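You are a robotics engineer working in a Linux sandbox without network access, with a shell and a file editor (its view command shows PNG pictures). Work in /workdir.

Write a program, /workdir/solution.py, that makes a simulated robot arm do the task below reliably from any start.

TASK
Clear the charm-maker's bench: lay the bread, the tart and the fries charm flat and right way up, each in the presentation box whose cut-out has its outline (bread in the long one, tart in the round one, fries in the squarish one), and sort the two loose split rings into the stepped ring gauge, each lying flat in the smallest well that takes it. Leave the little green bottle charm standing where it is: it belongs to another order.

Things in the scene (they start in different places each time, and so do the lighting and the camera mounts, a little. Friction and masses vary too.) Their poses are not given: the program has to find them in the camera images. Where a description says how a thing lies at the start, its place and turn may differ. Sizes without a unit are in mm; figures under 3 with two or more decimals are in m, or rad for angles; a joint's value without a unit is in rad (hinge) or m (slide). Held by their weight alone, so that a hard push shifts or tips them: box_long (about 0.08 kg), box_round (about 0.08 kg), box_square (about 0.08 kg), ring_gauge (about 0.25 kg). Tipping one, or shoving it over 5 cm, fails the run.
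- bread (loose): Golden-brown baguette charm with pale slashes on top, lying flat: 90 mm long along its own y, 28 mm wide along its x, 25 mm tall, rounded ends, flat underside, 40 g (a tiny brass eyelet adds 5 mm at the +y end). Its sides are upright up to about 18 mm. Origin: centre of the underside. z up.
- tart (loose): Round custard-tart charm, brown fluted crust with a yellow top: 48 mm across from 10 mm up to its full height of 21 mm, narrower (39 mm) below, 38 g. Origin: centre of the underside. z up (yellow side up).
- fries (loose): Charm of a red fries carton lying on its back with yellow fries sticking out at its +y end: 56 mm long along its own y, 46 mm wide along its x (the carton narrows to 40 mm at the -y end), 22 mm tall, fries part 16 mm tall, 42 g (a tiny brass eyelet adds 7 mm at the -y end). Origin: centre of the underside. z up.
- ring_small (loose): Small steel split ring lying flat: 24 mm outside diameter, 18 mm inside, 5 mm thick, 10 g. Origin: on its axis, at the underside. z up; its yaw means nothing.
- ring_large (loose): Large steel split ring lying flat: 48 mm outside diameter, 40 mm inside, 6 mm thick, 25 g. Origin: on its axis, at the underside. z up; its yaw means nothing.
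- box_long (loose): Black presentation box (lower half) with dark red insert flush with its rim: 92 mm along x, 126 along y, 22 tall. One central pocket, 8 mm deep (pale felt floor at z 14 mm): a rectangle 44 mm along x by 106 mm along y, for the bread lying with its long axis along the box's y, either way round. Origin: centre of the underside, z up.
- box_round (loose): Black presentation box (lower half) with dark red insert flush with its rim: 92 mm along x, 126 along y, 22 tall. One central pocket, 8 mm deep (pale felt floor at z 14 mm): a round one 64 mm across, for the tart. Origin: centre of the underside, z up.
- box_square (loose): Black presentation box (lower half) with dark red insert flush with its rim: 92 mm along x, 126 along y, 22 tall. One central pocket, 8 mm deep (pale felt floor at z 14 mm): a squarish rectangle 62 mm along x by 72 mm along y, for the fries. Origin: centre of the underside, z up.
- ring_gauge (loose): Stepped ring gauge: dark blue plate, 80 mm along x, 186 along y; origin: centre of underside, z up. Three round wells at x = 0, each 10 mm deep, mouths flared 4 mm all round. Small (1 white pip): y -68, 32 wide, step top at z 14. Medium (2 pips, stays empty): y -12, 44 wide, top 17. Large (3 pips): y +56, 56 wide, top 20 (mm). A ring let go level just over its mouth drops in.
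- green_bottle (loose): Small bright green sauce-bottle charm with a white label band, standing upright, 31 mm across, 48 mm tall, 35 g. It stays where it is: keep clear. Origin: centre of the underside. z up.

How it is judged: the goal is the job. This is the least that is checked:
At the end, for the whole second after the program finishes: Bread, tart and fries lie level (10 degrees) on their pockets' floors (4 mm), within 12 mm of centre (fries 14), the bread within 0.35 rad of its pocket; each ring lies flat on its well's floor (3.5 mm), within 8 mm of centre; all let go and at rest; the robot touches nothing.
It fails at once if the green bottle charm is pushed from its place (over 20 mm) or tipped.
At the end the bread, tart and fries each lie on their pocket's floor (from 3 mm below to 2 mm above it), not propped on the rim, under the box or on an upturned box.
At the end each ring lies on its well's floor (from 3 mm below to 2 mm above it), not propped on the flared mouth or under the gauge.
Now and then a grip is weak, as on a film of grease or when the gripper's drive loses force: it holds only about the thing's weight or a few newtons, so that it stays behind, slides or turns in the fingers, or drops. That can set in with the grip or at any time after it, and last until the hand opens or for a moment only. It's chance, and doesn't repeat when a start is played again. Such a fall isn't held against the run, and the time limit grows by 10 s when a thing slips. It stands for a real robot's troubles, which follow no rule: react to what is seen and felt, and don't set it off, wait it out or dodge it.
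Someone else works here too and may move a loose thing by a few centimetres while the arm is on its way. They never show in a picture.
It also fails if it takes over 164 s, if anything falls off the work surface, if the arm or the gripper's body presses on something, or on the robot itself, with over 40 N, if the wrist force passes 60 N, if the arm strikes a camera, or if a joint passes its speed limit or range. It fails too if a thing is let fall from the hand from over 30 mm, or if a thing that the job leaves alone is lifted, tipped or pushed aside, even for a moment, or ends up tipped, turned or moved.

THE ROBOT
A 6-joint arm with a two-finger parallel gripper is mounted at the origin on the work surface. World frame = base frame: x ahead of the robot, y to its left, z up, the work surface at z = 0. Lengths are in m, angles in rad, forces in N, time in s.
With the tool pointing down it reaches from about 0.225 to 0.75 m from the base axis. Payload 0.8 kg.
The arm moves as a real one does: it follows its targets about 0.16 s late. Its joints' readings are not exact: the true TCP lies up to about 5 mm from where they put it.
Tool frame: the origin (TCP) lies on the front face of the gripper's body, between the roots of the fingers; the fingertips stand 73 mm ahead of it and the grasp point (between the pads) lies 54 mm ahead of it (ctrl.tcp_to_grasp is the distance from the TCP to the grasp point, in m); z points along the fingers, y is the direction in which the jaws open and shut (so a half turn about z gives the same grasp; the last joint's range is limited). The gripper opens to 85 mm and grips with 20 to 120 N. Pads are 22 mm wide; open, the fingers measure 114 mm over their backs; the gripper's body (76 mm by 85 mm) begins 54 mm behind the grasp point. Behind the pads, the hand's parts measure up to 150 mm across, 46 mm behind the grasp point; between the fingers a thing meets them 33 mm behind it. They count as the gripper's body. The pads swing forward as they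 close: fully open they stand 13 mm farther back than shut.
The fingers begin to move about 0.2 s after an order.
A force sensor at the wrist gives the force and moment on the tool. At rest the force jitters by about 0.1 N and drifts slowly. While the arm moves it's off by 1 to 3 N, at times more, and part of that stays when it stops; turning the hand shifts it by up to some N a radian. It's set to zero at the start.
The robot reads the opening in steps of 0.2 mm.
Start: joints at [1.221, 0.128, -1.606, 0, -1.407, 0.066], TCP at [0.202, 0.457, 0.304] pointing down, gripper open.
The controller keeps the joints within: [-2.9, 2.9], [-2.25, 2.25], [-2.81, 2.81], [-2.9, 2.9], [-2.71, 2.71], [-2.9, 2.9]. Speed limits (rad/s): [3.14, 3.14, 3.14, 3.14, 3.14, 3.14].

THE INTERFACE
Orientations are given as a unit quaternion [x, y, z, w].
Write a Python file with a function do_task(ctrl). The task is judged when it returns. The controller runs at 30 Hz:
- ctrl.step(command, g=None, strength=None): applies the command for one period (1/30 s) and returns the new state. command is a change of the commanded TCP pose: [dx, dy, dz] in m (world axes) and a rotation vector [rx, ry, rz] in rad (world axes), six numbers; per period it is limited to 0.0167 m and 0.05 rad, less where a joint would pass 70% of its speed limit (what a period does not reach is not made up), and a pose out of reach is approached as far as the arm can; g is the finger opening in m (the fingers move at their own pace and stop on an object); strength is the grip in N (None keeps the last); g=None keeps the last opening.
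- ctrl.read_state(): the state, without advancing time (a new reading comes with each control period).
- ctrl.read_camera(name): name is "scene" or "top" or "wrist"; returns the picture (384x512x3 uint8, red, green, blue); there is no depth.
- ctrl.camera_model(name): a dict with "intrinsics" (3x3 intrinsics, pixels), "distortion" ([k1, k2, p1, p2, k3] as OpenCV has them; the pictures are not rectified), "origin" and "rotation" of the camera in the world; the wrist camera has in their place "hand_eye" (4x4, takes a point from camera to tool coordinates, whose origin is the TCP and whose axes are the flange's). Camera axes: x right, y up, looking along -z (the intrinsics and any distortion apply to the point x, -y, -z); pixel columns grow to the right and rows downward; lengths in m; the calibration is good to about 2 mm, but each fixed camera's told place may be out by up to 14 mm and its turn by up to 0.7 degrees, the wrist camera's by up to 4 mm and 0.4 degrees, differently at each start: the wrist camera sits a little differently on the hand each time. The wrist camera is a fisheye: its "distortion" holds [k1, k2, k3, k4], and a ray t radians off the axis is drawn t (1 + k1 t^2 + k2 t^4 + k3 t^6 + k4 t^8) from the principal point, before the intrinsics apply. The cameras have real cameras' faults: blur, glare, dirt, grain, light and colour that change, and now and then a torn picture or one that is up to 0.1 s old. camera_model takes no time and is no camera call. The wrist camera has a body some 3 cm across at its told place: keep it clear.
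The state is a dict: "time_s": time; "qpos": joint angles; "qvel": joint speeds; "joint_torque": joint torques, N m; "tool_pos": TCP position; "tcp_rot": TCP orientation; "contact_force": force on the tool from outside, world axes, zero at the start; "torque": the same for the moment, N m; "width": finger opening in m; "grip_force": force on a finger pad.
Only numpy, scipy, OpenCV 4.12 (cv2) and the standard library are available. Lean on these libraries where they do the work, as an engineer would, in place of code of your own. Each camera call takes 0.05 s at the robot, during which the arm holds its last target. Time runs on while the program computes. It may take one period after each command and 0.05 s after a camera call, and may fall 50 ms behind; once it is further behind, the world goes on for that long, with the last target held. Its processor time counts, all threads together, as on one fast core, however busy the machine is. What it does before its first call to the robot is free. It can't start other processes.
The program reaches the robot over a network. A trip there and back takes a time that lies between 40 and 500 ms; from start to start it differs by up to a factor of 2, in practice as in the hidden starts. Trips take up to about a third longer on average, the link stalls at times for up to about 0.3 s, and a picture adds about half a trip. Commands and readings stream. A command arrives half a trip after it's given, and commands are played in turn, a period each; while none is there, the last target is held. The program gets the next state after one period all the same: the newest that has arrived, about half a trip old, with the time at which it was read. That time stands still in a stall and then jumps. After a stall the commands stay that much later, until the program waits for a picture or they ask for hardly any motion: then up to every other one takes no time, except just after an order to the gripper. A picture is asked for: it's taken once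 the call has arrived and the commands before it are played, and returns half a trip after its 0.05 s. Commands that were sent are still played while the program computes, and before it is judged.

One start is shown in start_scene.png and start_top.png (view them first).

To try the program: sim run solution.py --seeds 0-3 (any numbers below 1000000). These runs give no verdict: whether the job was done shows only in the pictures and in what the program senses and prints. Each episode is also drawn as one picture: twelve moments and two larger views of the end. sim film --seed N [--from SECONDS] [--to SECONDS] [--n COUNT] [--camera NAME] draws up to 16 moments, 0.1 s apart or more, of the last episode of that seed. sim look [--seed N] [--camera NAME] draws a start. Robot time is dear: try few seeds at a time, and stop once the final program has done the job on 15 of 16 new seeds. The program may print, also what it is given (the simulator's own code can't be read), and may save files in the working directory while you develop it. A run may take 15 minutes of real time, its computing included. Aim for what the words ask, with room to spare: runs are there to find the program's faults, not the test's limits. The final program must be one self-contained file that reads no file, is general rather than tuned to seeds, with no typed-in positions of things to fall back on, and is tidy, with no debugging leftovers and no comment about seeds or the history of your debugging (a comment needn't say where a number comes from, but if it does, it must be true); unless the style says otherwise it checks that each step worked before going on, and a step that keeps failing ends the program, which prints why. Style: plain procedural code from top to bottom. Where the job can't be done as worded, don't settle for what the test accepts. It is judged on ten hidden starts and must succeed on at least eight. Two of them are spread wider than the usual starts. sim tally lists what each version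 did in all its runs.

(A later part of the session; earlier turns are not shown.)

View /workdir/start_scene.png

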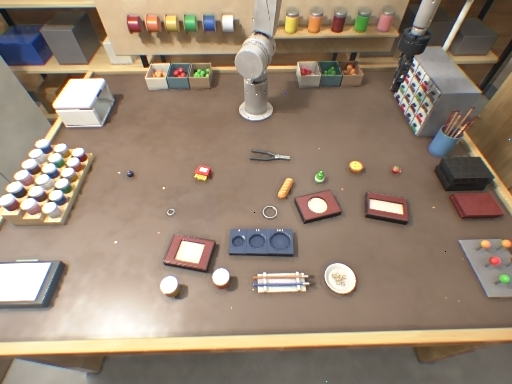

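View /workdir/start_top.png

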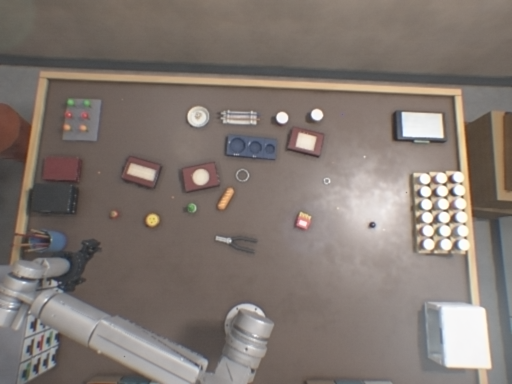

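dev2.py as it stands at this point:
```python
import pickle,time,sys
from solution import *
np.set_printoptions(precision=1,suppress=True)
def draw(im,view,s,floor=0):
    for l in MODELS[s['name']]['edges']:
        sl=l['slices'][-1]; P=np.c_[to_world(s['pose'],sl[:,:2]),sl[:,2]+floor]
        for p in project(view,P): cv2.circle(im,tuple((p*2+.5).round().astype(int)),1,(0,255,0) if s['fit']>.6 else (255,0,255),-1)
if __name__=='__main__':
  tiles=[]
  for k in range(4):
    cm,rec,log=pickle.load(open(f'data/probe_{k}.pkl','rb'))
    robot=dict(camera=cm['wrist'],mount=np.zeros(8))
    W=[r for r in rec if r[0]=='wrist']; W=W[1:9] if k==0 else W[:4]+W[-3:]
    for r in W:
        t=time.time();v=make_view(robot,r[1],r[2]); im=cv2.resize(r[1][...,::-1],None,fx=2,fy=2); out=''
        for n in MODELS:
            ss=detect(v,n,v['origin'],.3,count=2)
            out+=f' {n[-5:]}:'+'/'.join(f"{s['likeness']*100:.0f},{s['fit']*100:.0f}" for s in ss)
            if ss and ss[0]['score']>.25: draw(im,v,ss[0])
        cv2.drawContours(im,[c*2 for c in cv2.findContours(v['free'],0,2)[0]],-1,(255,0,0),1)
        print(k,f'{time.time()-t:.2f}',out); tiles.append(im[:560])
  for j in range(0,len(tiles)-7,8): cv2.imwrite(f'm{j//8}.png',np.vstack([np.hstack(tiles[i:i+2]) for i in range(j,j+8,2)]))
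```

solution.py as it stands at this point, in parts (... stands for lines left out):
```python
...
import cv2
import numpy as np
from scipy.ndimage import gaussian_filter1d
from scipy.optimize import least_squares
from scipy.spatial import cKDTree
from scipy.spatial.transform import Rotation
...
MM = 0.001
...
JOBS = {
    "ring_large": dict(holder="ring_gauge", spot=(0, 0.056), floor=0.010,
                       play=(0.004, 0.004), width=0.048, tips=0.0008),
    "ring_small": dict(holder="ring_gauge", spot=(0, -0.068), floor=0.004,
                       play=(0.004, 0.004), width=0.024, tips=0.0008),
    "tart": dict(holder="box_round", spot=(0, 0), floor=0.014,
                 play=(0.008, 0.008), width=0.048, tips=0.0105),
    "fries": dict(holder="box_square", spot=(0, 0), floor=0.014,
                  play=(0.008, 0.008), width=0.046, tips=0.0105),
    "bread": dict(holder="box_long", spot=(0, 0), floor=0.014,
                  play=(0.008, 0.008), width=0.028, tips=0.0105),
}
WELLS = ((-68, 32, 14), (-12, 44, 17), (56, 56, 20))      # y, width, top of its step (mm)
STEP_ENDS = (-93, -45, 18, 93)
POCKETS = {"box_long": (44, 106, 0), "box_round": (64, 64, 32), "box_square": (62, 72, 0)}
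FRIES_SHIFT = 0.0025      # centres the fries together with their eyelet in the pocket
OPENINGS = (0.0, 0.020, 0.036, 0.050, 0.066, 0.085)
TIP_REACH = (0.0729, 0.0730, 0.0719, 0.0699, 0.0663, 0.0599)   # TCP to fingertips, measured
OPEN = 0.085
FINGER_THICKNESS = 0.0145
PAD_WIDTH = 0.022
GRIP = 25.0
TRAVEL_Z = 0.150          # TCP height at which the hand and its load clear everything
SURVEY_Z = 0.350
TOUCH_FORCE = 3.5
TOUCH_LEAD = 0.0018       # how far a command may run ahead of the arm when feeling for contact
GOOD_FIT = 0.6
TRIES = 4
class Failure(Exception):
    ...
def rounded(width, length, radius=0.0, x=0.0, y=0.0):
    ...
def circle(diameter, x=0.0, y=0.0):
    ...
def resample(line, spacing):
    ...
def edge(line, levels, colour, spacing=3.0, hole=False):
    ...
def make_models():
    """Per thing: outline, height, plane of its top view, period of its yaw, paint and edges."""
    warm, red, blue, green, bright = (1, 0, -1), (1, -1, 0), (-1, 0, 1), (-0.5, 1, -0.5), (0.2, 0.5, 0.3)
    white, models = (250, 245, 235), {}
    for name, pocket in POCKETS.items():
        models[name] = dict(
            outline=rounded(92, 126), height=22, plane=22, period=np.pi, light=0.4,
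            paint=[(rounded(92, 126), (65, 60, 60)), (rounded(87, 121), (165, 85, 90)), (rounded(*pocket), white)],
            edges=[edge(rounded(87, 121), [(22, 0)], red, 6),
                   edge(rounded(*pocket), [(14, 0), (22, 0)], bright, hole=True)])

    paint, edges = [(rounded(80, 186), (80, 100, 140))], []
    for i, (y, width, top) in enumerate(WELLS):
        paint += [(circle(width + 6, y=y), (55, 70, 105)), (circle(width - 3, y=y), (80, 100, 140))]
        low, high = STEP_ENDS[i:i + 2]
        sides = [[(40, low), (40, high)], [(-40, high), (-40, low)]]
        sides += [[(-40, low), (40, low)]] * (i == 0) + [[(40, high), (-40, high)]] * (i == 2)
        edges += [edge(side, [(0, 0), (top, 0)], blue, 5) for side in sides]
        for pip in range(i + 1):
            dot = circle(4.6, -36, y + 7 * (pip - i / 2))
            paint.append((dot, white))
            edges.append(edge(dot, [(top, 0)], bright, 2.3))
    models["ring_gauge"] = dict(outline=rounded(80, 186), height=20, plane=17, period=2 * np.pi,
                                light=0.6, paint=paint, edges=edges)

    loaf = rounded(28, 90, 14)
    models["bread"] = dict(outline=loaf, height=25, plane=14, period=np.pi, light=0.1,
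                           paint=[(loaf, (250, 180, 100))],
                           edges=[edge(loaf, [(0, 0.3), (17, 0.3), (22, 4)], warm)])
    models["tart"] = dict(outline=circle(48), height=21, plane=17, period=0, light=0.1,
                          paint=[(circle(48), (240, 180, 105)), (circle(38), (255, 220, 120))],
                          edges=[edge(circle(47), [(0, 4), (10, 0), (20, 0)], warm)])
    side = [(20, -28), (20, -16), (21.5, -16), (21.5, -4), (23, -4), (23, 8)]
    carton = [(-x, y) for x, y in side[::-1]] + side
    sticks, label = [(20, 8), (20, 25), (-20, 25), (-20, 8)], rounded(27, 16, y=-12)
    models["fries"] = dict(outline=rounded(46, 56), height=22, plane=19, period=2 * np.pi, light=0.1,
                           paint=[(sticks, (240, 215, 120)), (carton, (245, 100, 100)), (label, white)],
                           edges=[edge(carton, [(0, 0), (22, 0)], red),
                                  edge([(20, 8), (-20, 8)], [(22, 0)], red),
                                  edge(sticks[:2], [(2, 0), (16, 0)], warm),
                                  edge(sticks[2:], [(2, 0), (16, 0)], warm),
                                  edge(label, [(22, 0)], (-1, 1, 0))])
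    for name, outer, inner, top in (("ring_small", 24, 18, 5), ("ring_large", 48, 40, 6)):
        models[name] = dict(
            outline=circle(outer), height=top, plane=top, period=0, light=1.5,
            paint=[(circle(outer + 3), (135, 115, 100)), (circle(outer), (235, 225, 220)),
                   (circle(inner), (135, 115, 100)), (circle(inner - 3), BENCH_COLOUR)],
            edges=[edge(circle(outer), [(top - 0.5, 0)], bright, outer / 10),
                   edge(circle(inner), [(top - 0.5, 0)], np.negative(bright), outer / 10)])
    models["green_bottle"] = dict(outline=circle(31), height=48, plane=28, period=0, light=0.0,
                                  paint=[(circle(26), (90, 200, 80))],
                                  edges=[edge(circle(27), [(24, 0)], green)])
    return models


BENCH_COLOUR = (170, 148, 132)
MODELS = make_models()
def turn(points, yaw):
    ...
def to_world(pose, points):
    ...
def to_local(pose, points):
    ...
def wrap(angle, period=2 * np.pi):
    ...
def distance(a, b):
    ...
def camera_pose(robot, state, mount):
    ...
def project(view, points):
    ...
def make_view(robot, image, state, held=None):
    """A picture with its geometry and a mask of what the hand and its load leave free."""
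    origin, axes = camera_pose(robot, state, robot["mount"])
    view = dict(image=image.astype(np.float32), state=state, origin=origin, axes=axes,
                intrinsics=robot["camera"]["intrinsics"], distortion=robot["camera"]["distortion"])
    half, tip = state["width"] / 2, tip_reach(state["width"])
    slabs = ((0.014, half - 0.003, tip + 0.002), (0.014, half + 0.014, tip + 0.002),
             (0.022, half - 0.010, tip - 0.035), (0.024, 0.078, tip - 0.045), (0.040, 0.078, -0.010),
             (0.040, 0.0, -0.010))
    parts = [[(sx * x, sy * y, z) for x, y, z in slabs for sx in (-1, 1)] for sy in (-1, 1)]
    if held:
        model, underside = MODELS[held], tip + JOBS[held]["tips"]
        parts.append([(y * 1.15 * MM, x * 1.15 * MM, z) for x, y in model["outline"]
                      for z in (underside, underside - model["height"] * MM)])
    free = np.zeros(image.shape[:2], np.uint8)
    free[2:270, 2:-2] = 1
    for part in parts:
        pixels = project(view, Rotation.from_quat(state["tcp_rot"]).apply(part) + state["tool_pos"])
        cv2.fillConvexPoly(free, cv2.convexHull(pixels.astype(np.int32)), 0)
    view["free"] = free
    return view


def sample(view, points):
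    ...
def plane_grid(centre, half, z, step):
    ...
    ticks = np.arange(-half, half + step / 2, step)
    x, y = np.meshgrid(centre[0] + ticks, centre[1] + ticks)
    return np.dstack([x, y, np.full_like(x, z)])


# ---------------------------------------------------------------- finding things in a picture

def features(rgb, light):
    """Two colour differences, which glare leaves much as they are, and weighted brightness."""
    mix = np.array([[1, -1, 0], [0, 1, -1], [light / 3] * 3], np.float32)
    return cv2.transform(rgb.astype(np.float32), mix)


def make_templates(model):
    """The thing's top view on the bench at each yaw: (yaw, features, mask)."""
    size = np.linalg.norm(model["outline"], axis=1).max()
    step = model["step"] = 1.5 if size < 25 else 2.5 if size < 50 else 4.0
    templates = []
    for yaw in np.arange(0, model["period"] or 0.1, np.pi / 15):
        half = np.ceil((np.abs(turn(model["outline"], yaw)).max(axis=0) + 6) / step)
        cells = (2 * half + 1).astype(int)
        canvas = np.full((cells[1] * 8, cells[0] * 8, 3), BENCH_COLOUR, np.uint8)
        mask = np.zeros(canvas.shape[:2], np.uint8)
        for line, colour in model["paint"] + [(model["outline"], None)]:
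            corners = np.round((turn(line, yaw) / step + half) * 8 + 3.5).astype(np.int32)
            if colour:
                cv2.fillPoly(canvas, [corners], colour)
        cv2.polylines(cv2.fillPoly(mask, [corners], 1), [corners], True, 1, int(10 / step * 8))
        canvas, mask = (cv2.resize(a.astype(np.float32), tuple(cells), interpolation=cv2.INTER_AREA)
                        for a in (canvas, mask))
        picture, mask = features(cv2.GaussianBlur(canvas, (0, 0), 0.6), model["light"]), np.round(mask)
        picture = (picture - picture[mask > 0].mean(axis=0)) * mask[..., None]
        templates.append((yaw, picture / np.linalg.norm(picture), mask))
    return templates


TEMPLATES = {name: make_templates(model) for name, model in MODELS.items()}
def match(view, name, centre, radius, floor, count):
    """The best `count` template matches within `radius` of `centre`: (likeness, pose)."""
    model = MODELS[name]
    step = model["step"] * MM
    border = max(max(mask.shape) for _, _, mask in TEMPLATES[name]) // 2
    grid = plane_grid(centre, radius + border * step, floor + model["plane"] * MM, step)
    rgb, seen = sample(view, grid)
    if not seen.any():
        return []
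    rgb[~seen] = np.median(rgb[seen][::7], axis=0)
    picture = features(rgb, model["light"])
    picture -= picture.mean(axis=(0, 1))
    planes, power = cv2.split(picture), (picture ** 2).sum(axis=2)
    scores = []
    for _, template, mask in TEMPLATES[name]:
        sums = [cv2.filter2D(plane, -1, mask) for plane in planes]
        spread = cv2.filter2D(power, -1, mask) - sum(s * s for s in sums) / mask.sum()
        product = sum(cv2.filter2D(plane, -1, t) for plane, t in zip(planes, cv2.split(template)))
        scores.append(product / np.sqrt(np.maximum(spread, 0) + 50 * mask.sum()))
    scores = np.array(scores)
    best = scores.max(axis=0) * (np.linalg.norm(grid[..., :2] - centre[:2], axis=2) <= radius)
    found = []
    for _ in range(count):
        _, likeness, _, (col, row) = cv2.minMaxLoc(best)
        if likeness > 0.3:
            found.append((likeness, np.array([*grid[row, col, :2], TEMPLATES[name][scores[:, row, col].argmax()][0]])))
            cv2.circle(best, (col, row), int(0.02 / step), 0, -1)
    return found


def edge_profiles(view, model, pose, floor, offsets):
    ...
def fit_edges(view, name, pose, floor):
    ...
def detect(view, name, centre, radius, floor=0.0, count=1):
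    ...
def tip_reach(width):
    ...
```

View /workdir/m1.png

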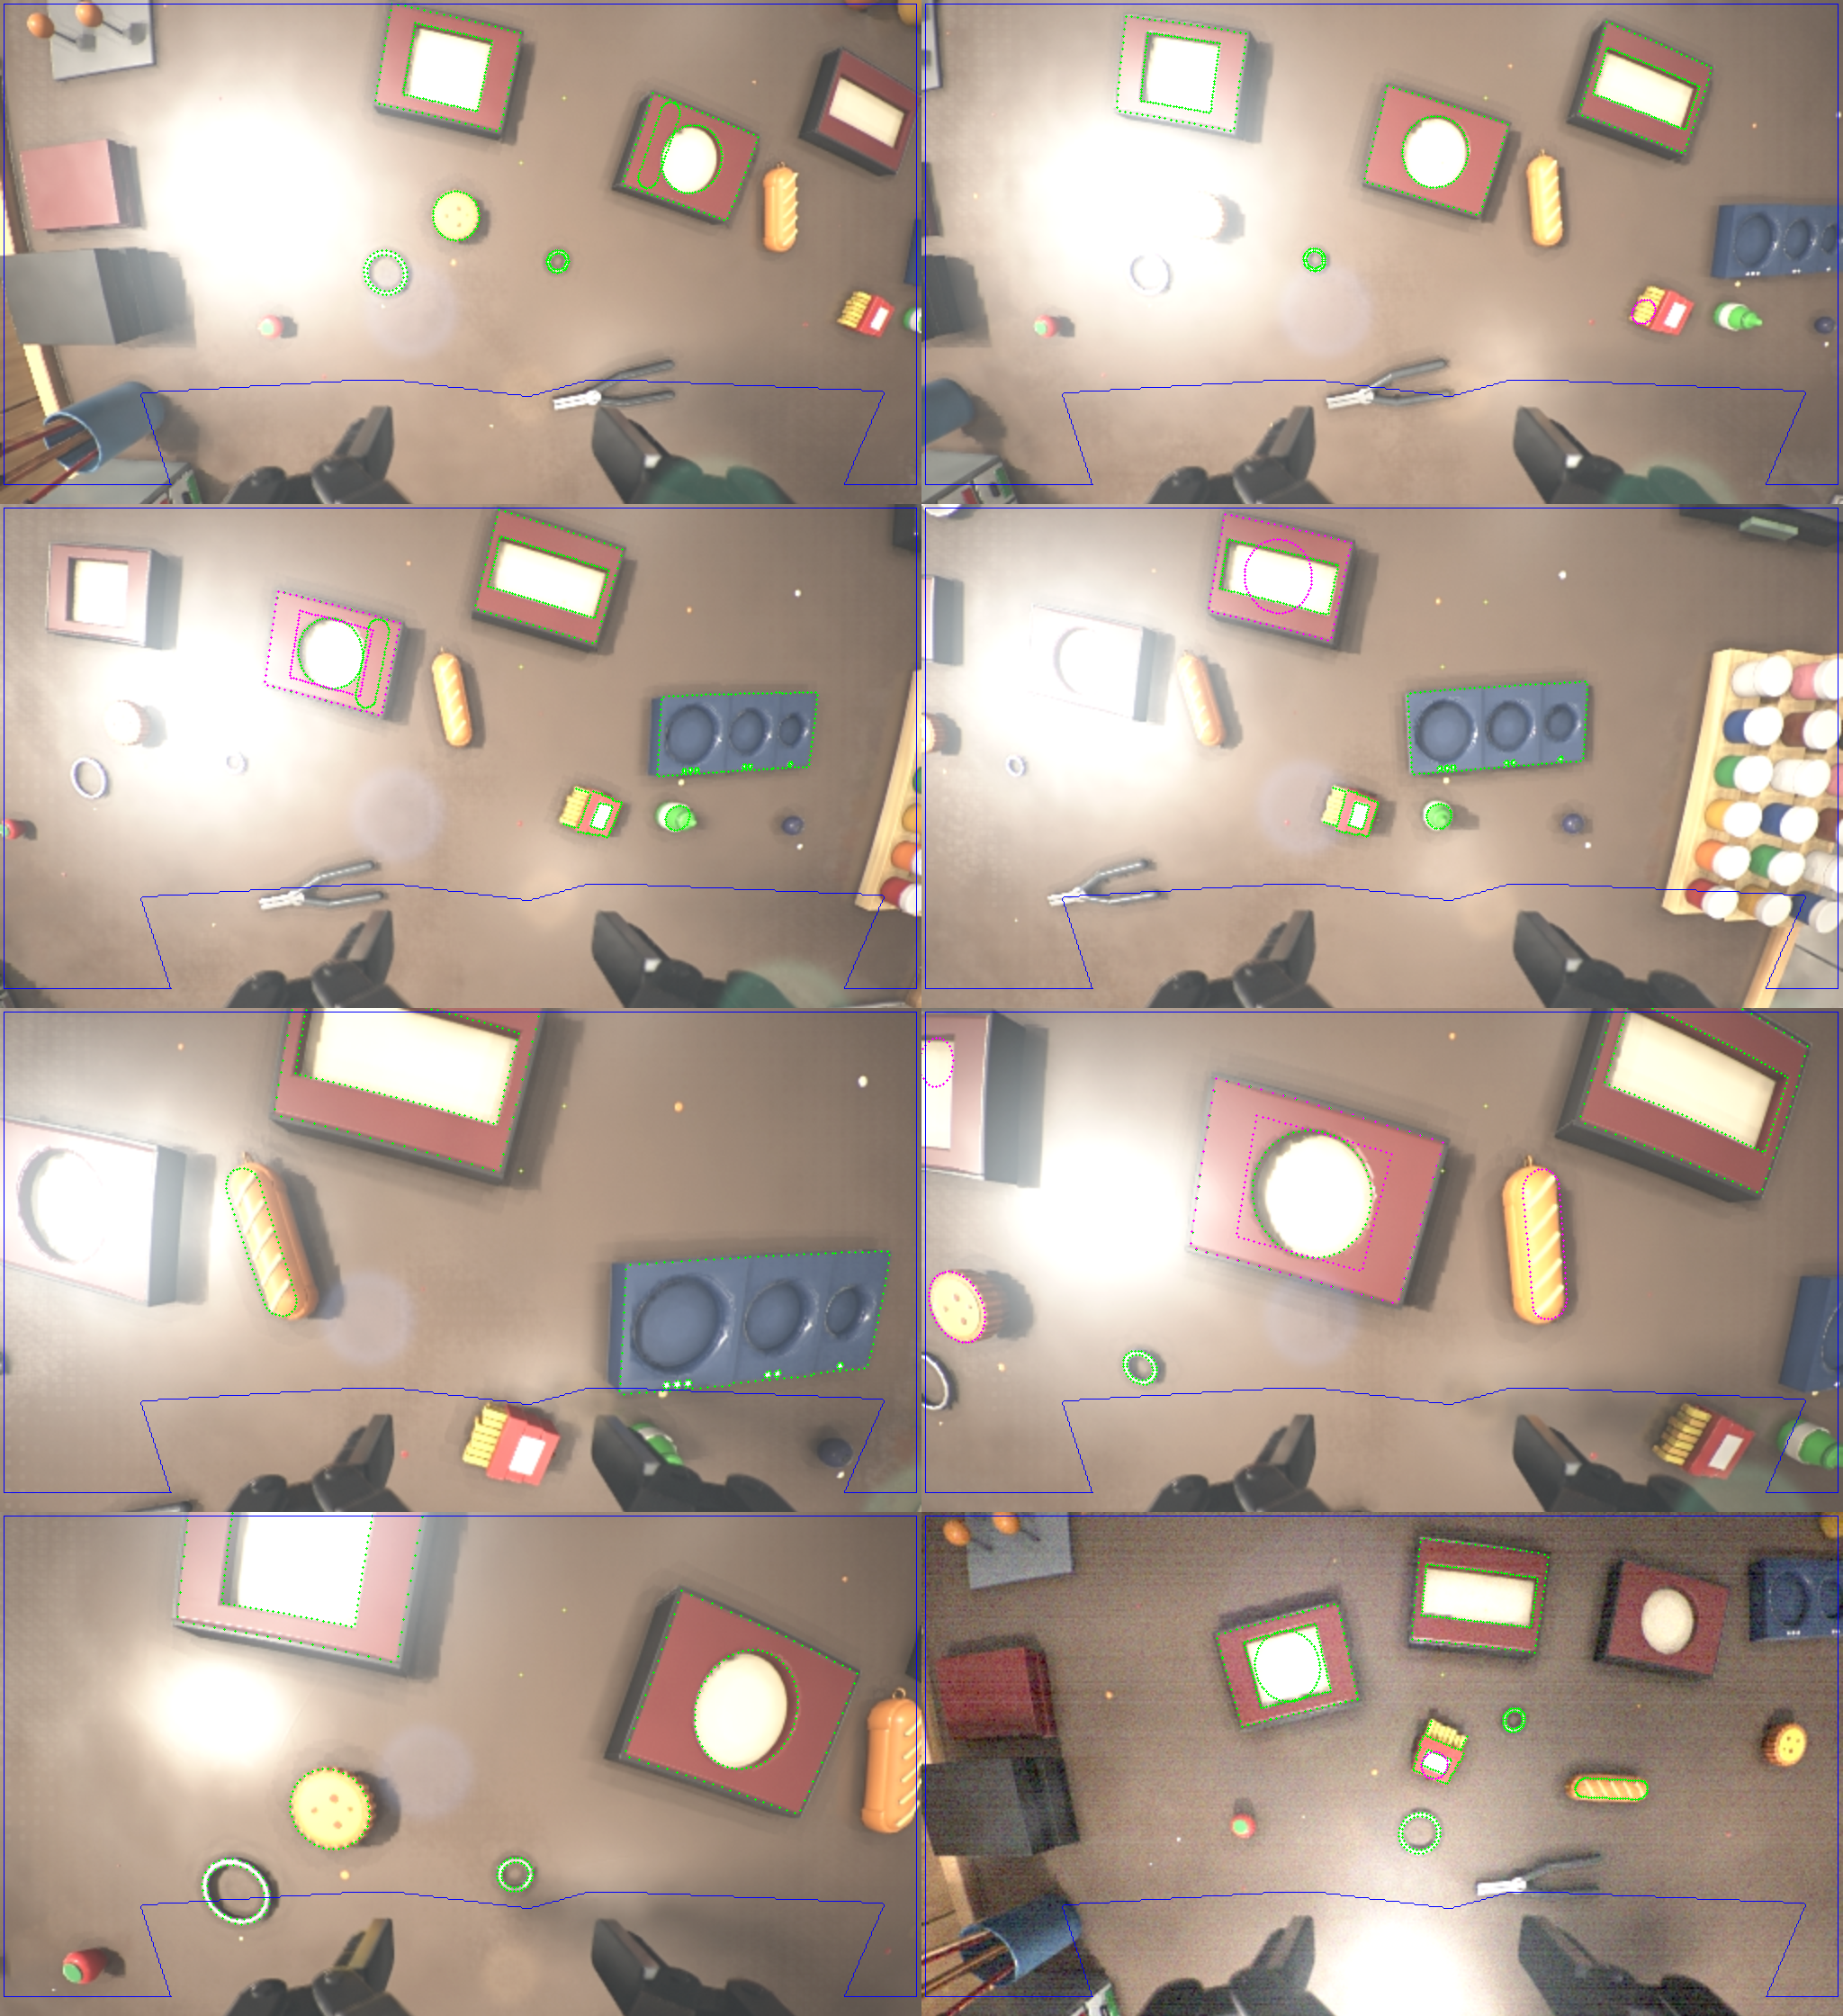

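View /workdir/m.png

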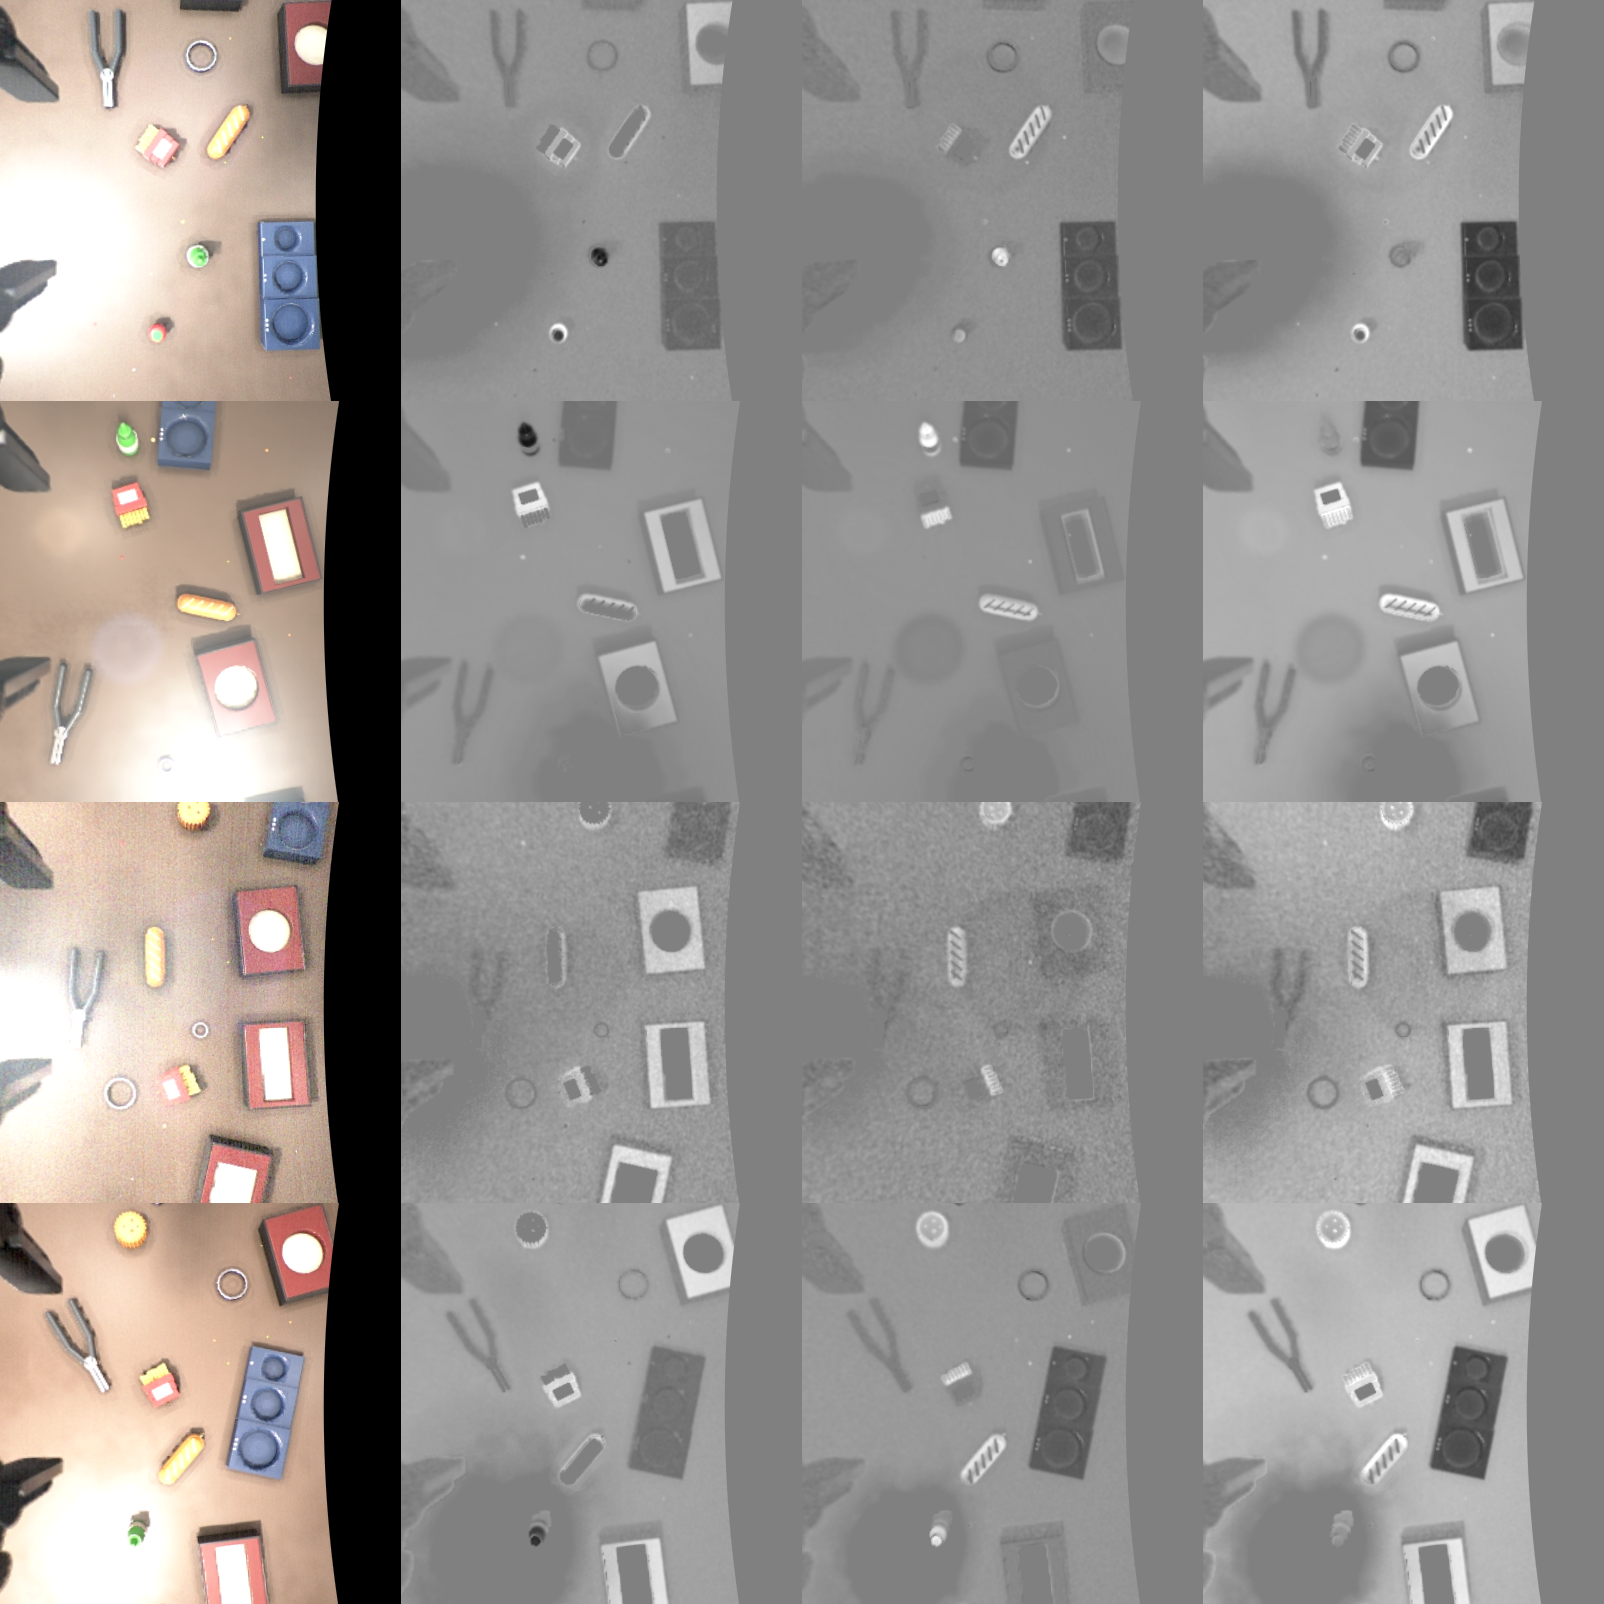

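```bash
cd /workdir; cat > dev4.py <<'E'
from dev2 import *
for k,i,pts in ((1,3,[(246,108),(246,100),(247,95),(200,60)]),(3,2,[(213,128),(207,133),(428,171),(100,60)]),(1,13,[(184,163),(180,150)])):
    cm,rec,log=pickle.load(open(f'data/probe_{k}.pkl','rb'))
    print([rec[i][1][y,x].tolist() for x,y in pts])
cm,rec,log=pickle.load(open(f'data/probe_1.pkl','rb'))
print(rec[3][1][108,235:265].T)
E
python3 dev4.py
```

```text
[[255, 255, 171], [255, 255, 216], [255, 255, 197], [190, 152, 149]]
[[255, 255, 196], [255, 255, 203], [196, 162, 138], [124, 106, 96]]
[[255, 255, 195], [255, 255, 208]]
[[199 198 197 190 191 189 177 168 248 255 255 255 255 255 255 255 255 255
  255 255 255 243 223 224 143 113 120 130 130 132]
 [176 175 175 168 169 167 157 140 207 253 252 255 255 255 255 255 255 247
  228 212 193 167 150 165 111  99 111 119 118 119]
 [159 159 158 152 152 152 142 117 158 174 161 171 193 229 227 220 221 180
  153 138 128 112 104 128  91  93 104 111 110 110]]
```

```bash
cd /workdir; python3 - <<'E'
s=open('solution.py').read()
s=s.replace('"""Per thing: outline, height, plane of its top view, period of its yaw, paint and edges."""','''"""Per thing: its outline and height, the period of its yaw, its top view (plane, paint and the
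    RGB mixes compared) and its edges. Colour differences are used because glare hardly alters them."""''')
s=s.replace("    white, models =","    dim, yellow = np.multiply(bright, 0.4), (0.3, 0.7, -1)\n    white, models =")
s=s.replace("period=np.pi, light=0.4","period=np.pi, mixes=[red, dim]").replace("light=0.6,","mixes=[blue, dim],")
s=s.replace("period=np.pi, light=0.1","period=np.pi, mixes=[yellow]").replace("period=0, light=0.1","period=0, mixes=[yellow]").replace("period=2 * np.pi, light=0.1","period=2 * np.pi, mixes=[red, yellow]")
s=s.replace("light=1.5","mixes=[bright, red]").replace("light=0.0","mixes=[green]")
s=s.replace("[(circle(48), (240, 180, 105)), (circle(38), (255, 220, 120))]","[(circle(48), (255, 220, 120))]")
a=s.index("def features");b=s.index("def make_templates")
s=s[:a]+'''def features(rgb, model):
    return rgb @ np.array(model["mixes"], np.float32).T


'''+s[b:]
s=s.replace(', model["light"])',', model)')
s=s.replace("""(0.022, half - 0.010, tip - 0.035), (0.024, 0.078, tip - 0.045), (0.040, 0.078, -0.010),
             (0.040, 0.0, -0.010))""","""(0.021, half - 0.008, tip - 0.035), (0.021, half + 0.035, tip - 0.035),
             (0.021, 0.075, 0.005), (0.021, 0.005, -0.005))""")
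s=s.replace("else 4.0","else 5.0")
open('solution.py','w').write(s)
E
OMP_NUM_THREADS=1 python3 -m cProfile -s tottime dev2.py | head -45
```

View /workdir/m2.png

```text
0 1.85  _long:44,0/43,0 round:42,41/36,0 quare:42,0/41,0 gauge:67,94/53,38 bread:57,100/60,44 tart:37,33/39,20 fries:67,81/58,58 small: large:74,100/42,65 ottle:91,82/63,54
0 1.84  _long:52,42/44,0 round:79,64/52,0 quare:87,99/45,58 gauge:36,17/36,14 bread:59,77/56,53 tart:45,37/47,31 fries:74,80/61,60 small:75,100 large:80,100 ottle:58,71/65,46
0 1.87  _long:76,98/59,48 round:79,57/48,23 quare:89,88/49,38 gauge:38,24/39,14 bread:56,50/52,23 tart:95,90/40,14 fries:46,30/44,26 small:85,100 large:79,100 ottle:50,36/49,36
0 1.83  _long:68,96/52,44 round:75,50/51,28 quare:84,75/53,42 gauge:35,16/33,17 bread:52,50/42,43 tart:91,98/35,36 fries:44,19/44,14 small:84,100 large:75,100 ottle:53,44/48,46
0 1.82  _long:53,41/45,30 round:75,59/43,0 quare:81,89/43,0 gauge:36,13/36,12 bread:49,63/47,50 tart:43,33/43,31 fries:66,78/55,49 small:73,100 large:66,100 ottle:54,57/58,46
0 1.85  _long:52,43/46,27 round:84,99/44,28 quare:70,55/43,0 gauge:35,22/33,19 bread:79,58/45,34 tart:50,37/54,29 fries:90,87/64,48 small: large:82,100 ottle:59,57/65,43
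0 1.89  _long:51,43/52,40 round:85,93/80,63 quare:85,95/70,54 gauge:39,19/40,0 bread:58,56/53,39 tart:47,24/60,0 fries:45,28/47,22 small:79,100/32,26 large:79,100 ottle:51,36/47,32
0 1.87  _long:48,0/47,0 round:64,51/45,0 quare:62,41/40,0 gauge:61,44/65,25 bread:77,100/49,40 tart:43,24/42,0 fries:71,76/62,47 small: large:71,100/38,54 ottle:82,82/65,50
1 1.88  _long:50,46/52,41 round:88,98/78,65 quare:86,94/71,58 gauge:38,0/33,0 bread:61,54/50,61 tart:77,78/48,22 fries:45,27/44,24 small:84,100/30,28 large:58,100 ottle:51,36/49,36
1 1.90  _long:84,96/64,47 round:89,97/56,55 quare:61,86/74,59 gauge:31,21/32,0 bread:67,73/55,46 tart:52,49/49,35 fries:41,14/41,14 small:70,100 large: ottle:64,75/62,57
1 1.89  _long:86,98/67,68 round:66,85/53,56 quare:55,51/54,44 gauge:68,59/57,49 bread:63,99/57,43 tart:59,43/46,0 fries:87,70/60,54 small: large: ottle:82,79/67,50
1 1.89  _long:86,97/69,56 round:51,54/48,18 quare:51,44/36,23 gauge:74,63/55,44 bread:59,46/55,34 tart:48,31/40,27 fries:87,92/66,53 small: large:34,51 ottle:95,89/63,54
1 1.83  _long:72,97/59,50 round:47,29/49,26 quare:50,41/49,39 gauge:68,47/52,40 bread:60,63/61,41 tart:54,39/49,24 fries:84,82/59,70 small: large: ottle:63,43/55,0
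1 1.79  _long:76,90/59,54 round:76,75/50,47 quare:62,51/48,38 gauge:36,0/34,0 bread:71,59/50,27 tart:84,53/48,24 fries:58,99/55,56 small:71,100 large: ottle:63,50/62,50
1 1.76  _long:52,29/50,4 round:86,97/61,63 quare:65,83/69,54 gauge:36,22/35,14 bread:62,82/47,54 tart:81,96/70,33 fries:48,31/49,19 small:76,100 large:76,100 ottle:46,36/42,29
2 1.73  _long:85,91/64,50 round:79,62/52,58 quare:88,91/51,51 gauge:36,18/40,14 bread:87,83/59,60 tart:46,37/52,31 fries:91,88/61,49 small:85,100 large:71,98 ottle:68,57/54,32
2 1.67  _long:86,92/64,53 round:88,100/78,62 quare:88,80/74,68 gauge:32,11/34,0 bread:57,90/56,41 tart:66,96/42,41 fries:67,63/47,17 small:81,100 large:67,100 ottle:55,61/58,46
2 1.76  _long:66,64/51,45 round:87,100/49,25 quare:73,65/43,0 gauge:59,52/67,37 bread:85,97/53,41 tart:48,37/44,33 fries:63,84/43,23 small:83,100 large: ottle:72,82/56,46
2 1.82  _long:49,62/44,0 round:81,99/38,13 quare:69,61/42,0 gauge:61,47/67,36 bread:87,99/60,64 tart:68,71/45,33 fries:44,22/46,19 small: large: ottle:94,86/43,29
2 1.90  _long:48,49/45,30 round:83,70/41,0 quare:71,56/43,7 gauge:40,25/43,21 bread:78,70/57,47 tart:48,39/46,35 fries:49,34/46,31 small: large: ottle:64,94/50,46
2 1.95  _long:76,75/60,58 round:77,83/50,28 quare:61,42/48,34 gauge:50,26/48,20 bread:64,79/52,38 tart:53,84/47,32 fries:69,76/56,48 small:84,100 large:71,100 ottle:66,50/55,39
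2 1.79  _long:70,87/51,37 round:79,99/76,53 quare:85,63/63,60 gauge:35,24/36,0 bread:64,82/60,49 tart:41,36/40,31 fries:50,30/47,0 small:80,100 large: ottle:52,60/58,32
3 1.76  _long:84,98/67,57 round:50,19/50,19 quare:50,44/40,25 gauge:87,97/56,41 bread:79,100/60,43 tart:46,27/46,27 fries:83,91/68,54 small: large:33,56 ottle:93,93/72,50
3 1.79  _long:79,88/59,63 round:82,99/51,19 quare:64,54/49,43 gauge:77,96/54,46 bread:52,47/57,37 tart:48,31/46,24 fries:81,82/62,56 small: large:78,100/30,47 ottle:83,86/67,50
3 1.85  _long:53,41/49,30 round:78,97/83,63 quare:87,97/64,50 gauge:66,97/56,48 bread:56,51/57,47 tart:68,80/49,45 fries:71,71/47,58 small:78,100 large:77,100/35,56 ottle:58,61/61,57
3 1.88  _long:57,43/52,23 round:78,92/83,65 quare:90,98/63,48 gauge:36,13 bread:52,43/48,23 tart:84,100/45,27 fries:45,24/53,19 small:70,100 large:79,100 ottle:56,61/52,36
3 1.82  _long:45,10/41,10 round:77,54/44,30 quare:77,95/46,44 gauge:34,0/33,0 bread:49,43/42,34 tart:42,43/43,32 fries:46,26/43,17 small:71,100 large:70,100/39,56 ottle:48,46/50,36
3 1.81  _long:49,17/50,14 round:52,100/44,21 quare:44,21/43,0 gauge:63,93/58,52 bread:51,63/52,49 tart:45,30/44,22 fries:49,71/43,16 small:63,100 large:71,100/34,53 ottle:78,79/62,44
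3 1.81  _long:74,80/56,57 round:46,55/45,12 quare:50,18/50,9 gauge:83,89/57,48 bread:78,64/60,41 tart:45,20/43,18 fries:49,95/49,43 small:35,35 large:41,96/31,42 ottle:75,64/56,33
         3942402 function calls (3916708 primitive calls) in 54.253 seconds

   Ordered by: internal time

   ncalls  tottime  percall  cumtime  percall filename:lineno(function)
    16994   41.603    0.002   41.603    0.002 {filter2D}
      290    1.307    0.005   46.777    0.161 solution.py:269(match)
    71960    1.284    0.000    1.284    0.000 {method 'reduce' of 'numpy.ufunc' objects}
     5359    1.212    0.000    2.358    0.000 solution.py:192(project)
     5359    1.100    0.000    1.100    0.000 {distortPoints}
     9556    0.776    0.000    0.776    0.000 {remap}
     1496    0.597    0.000    2.865    0.002 solution.py:299(edge_profiles)
        3    0.470    0.157    0.470    0.157 {imwrite}
      512    0.457    0.001    6.057    0.012 solution.py:321(fit_edges)
    26170    0.297    0.000    0.408    0.000 _index_tricks_impl.py:344(__getitem__)
     8688    0.252    0.000   16.474    0.002 {built-in method builtins.sum}
```

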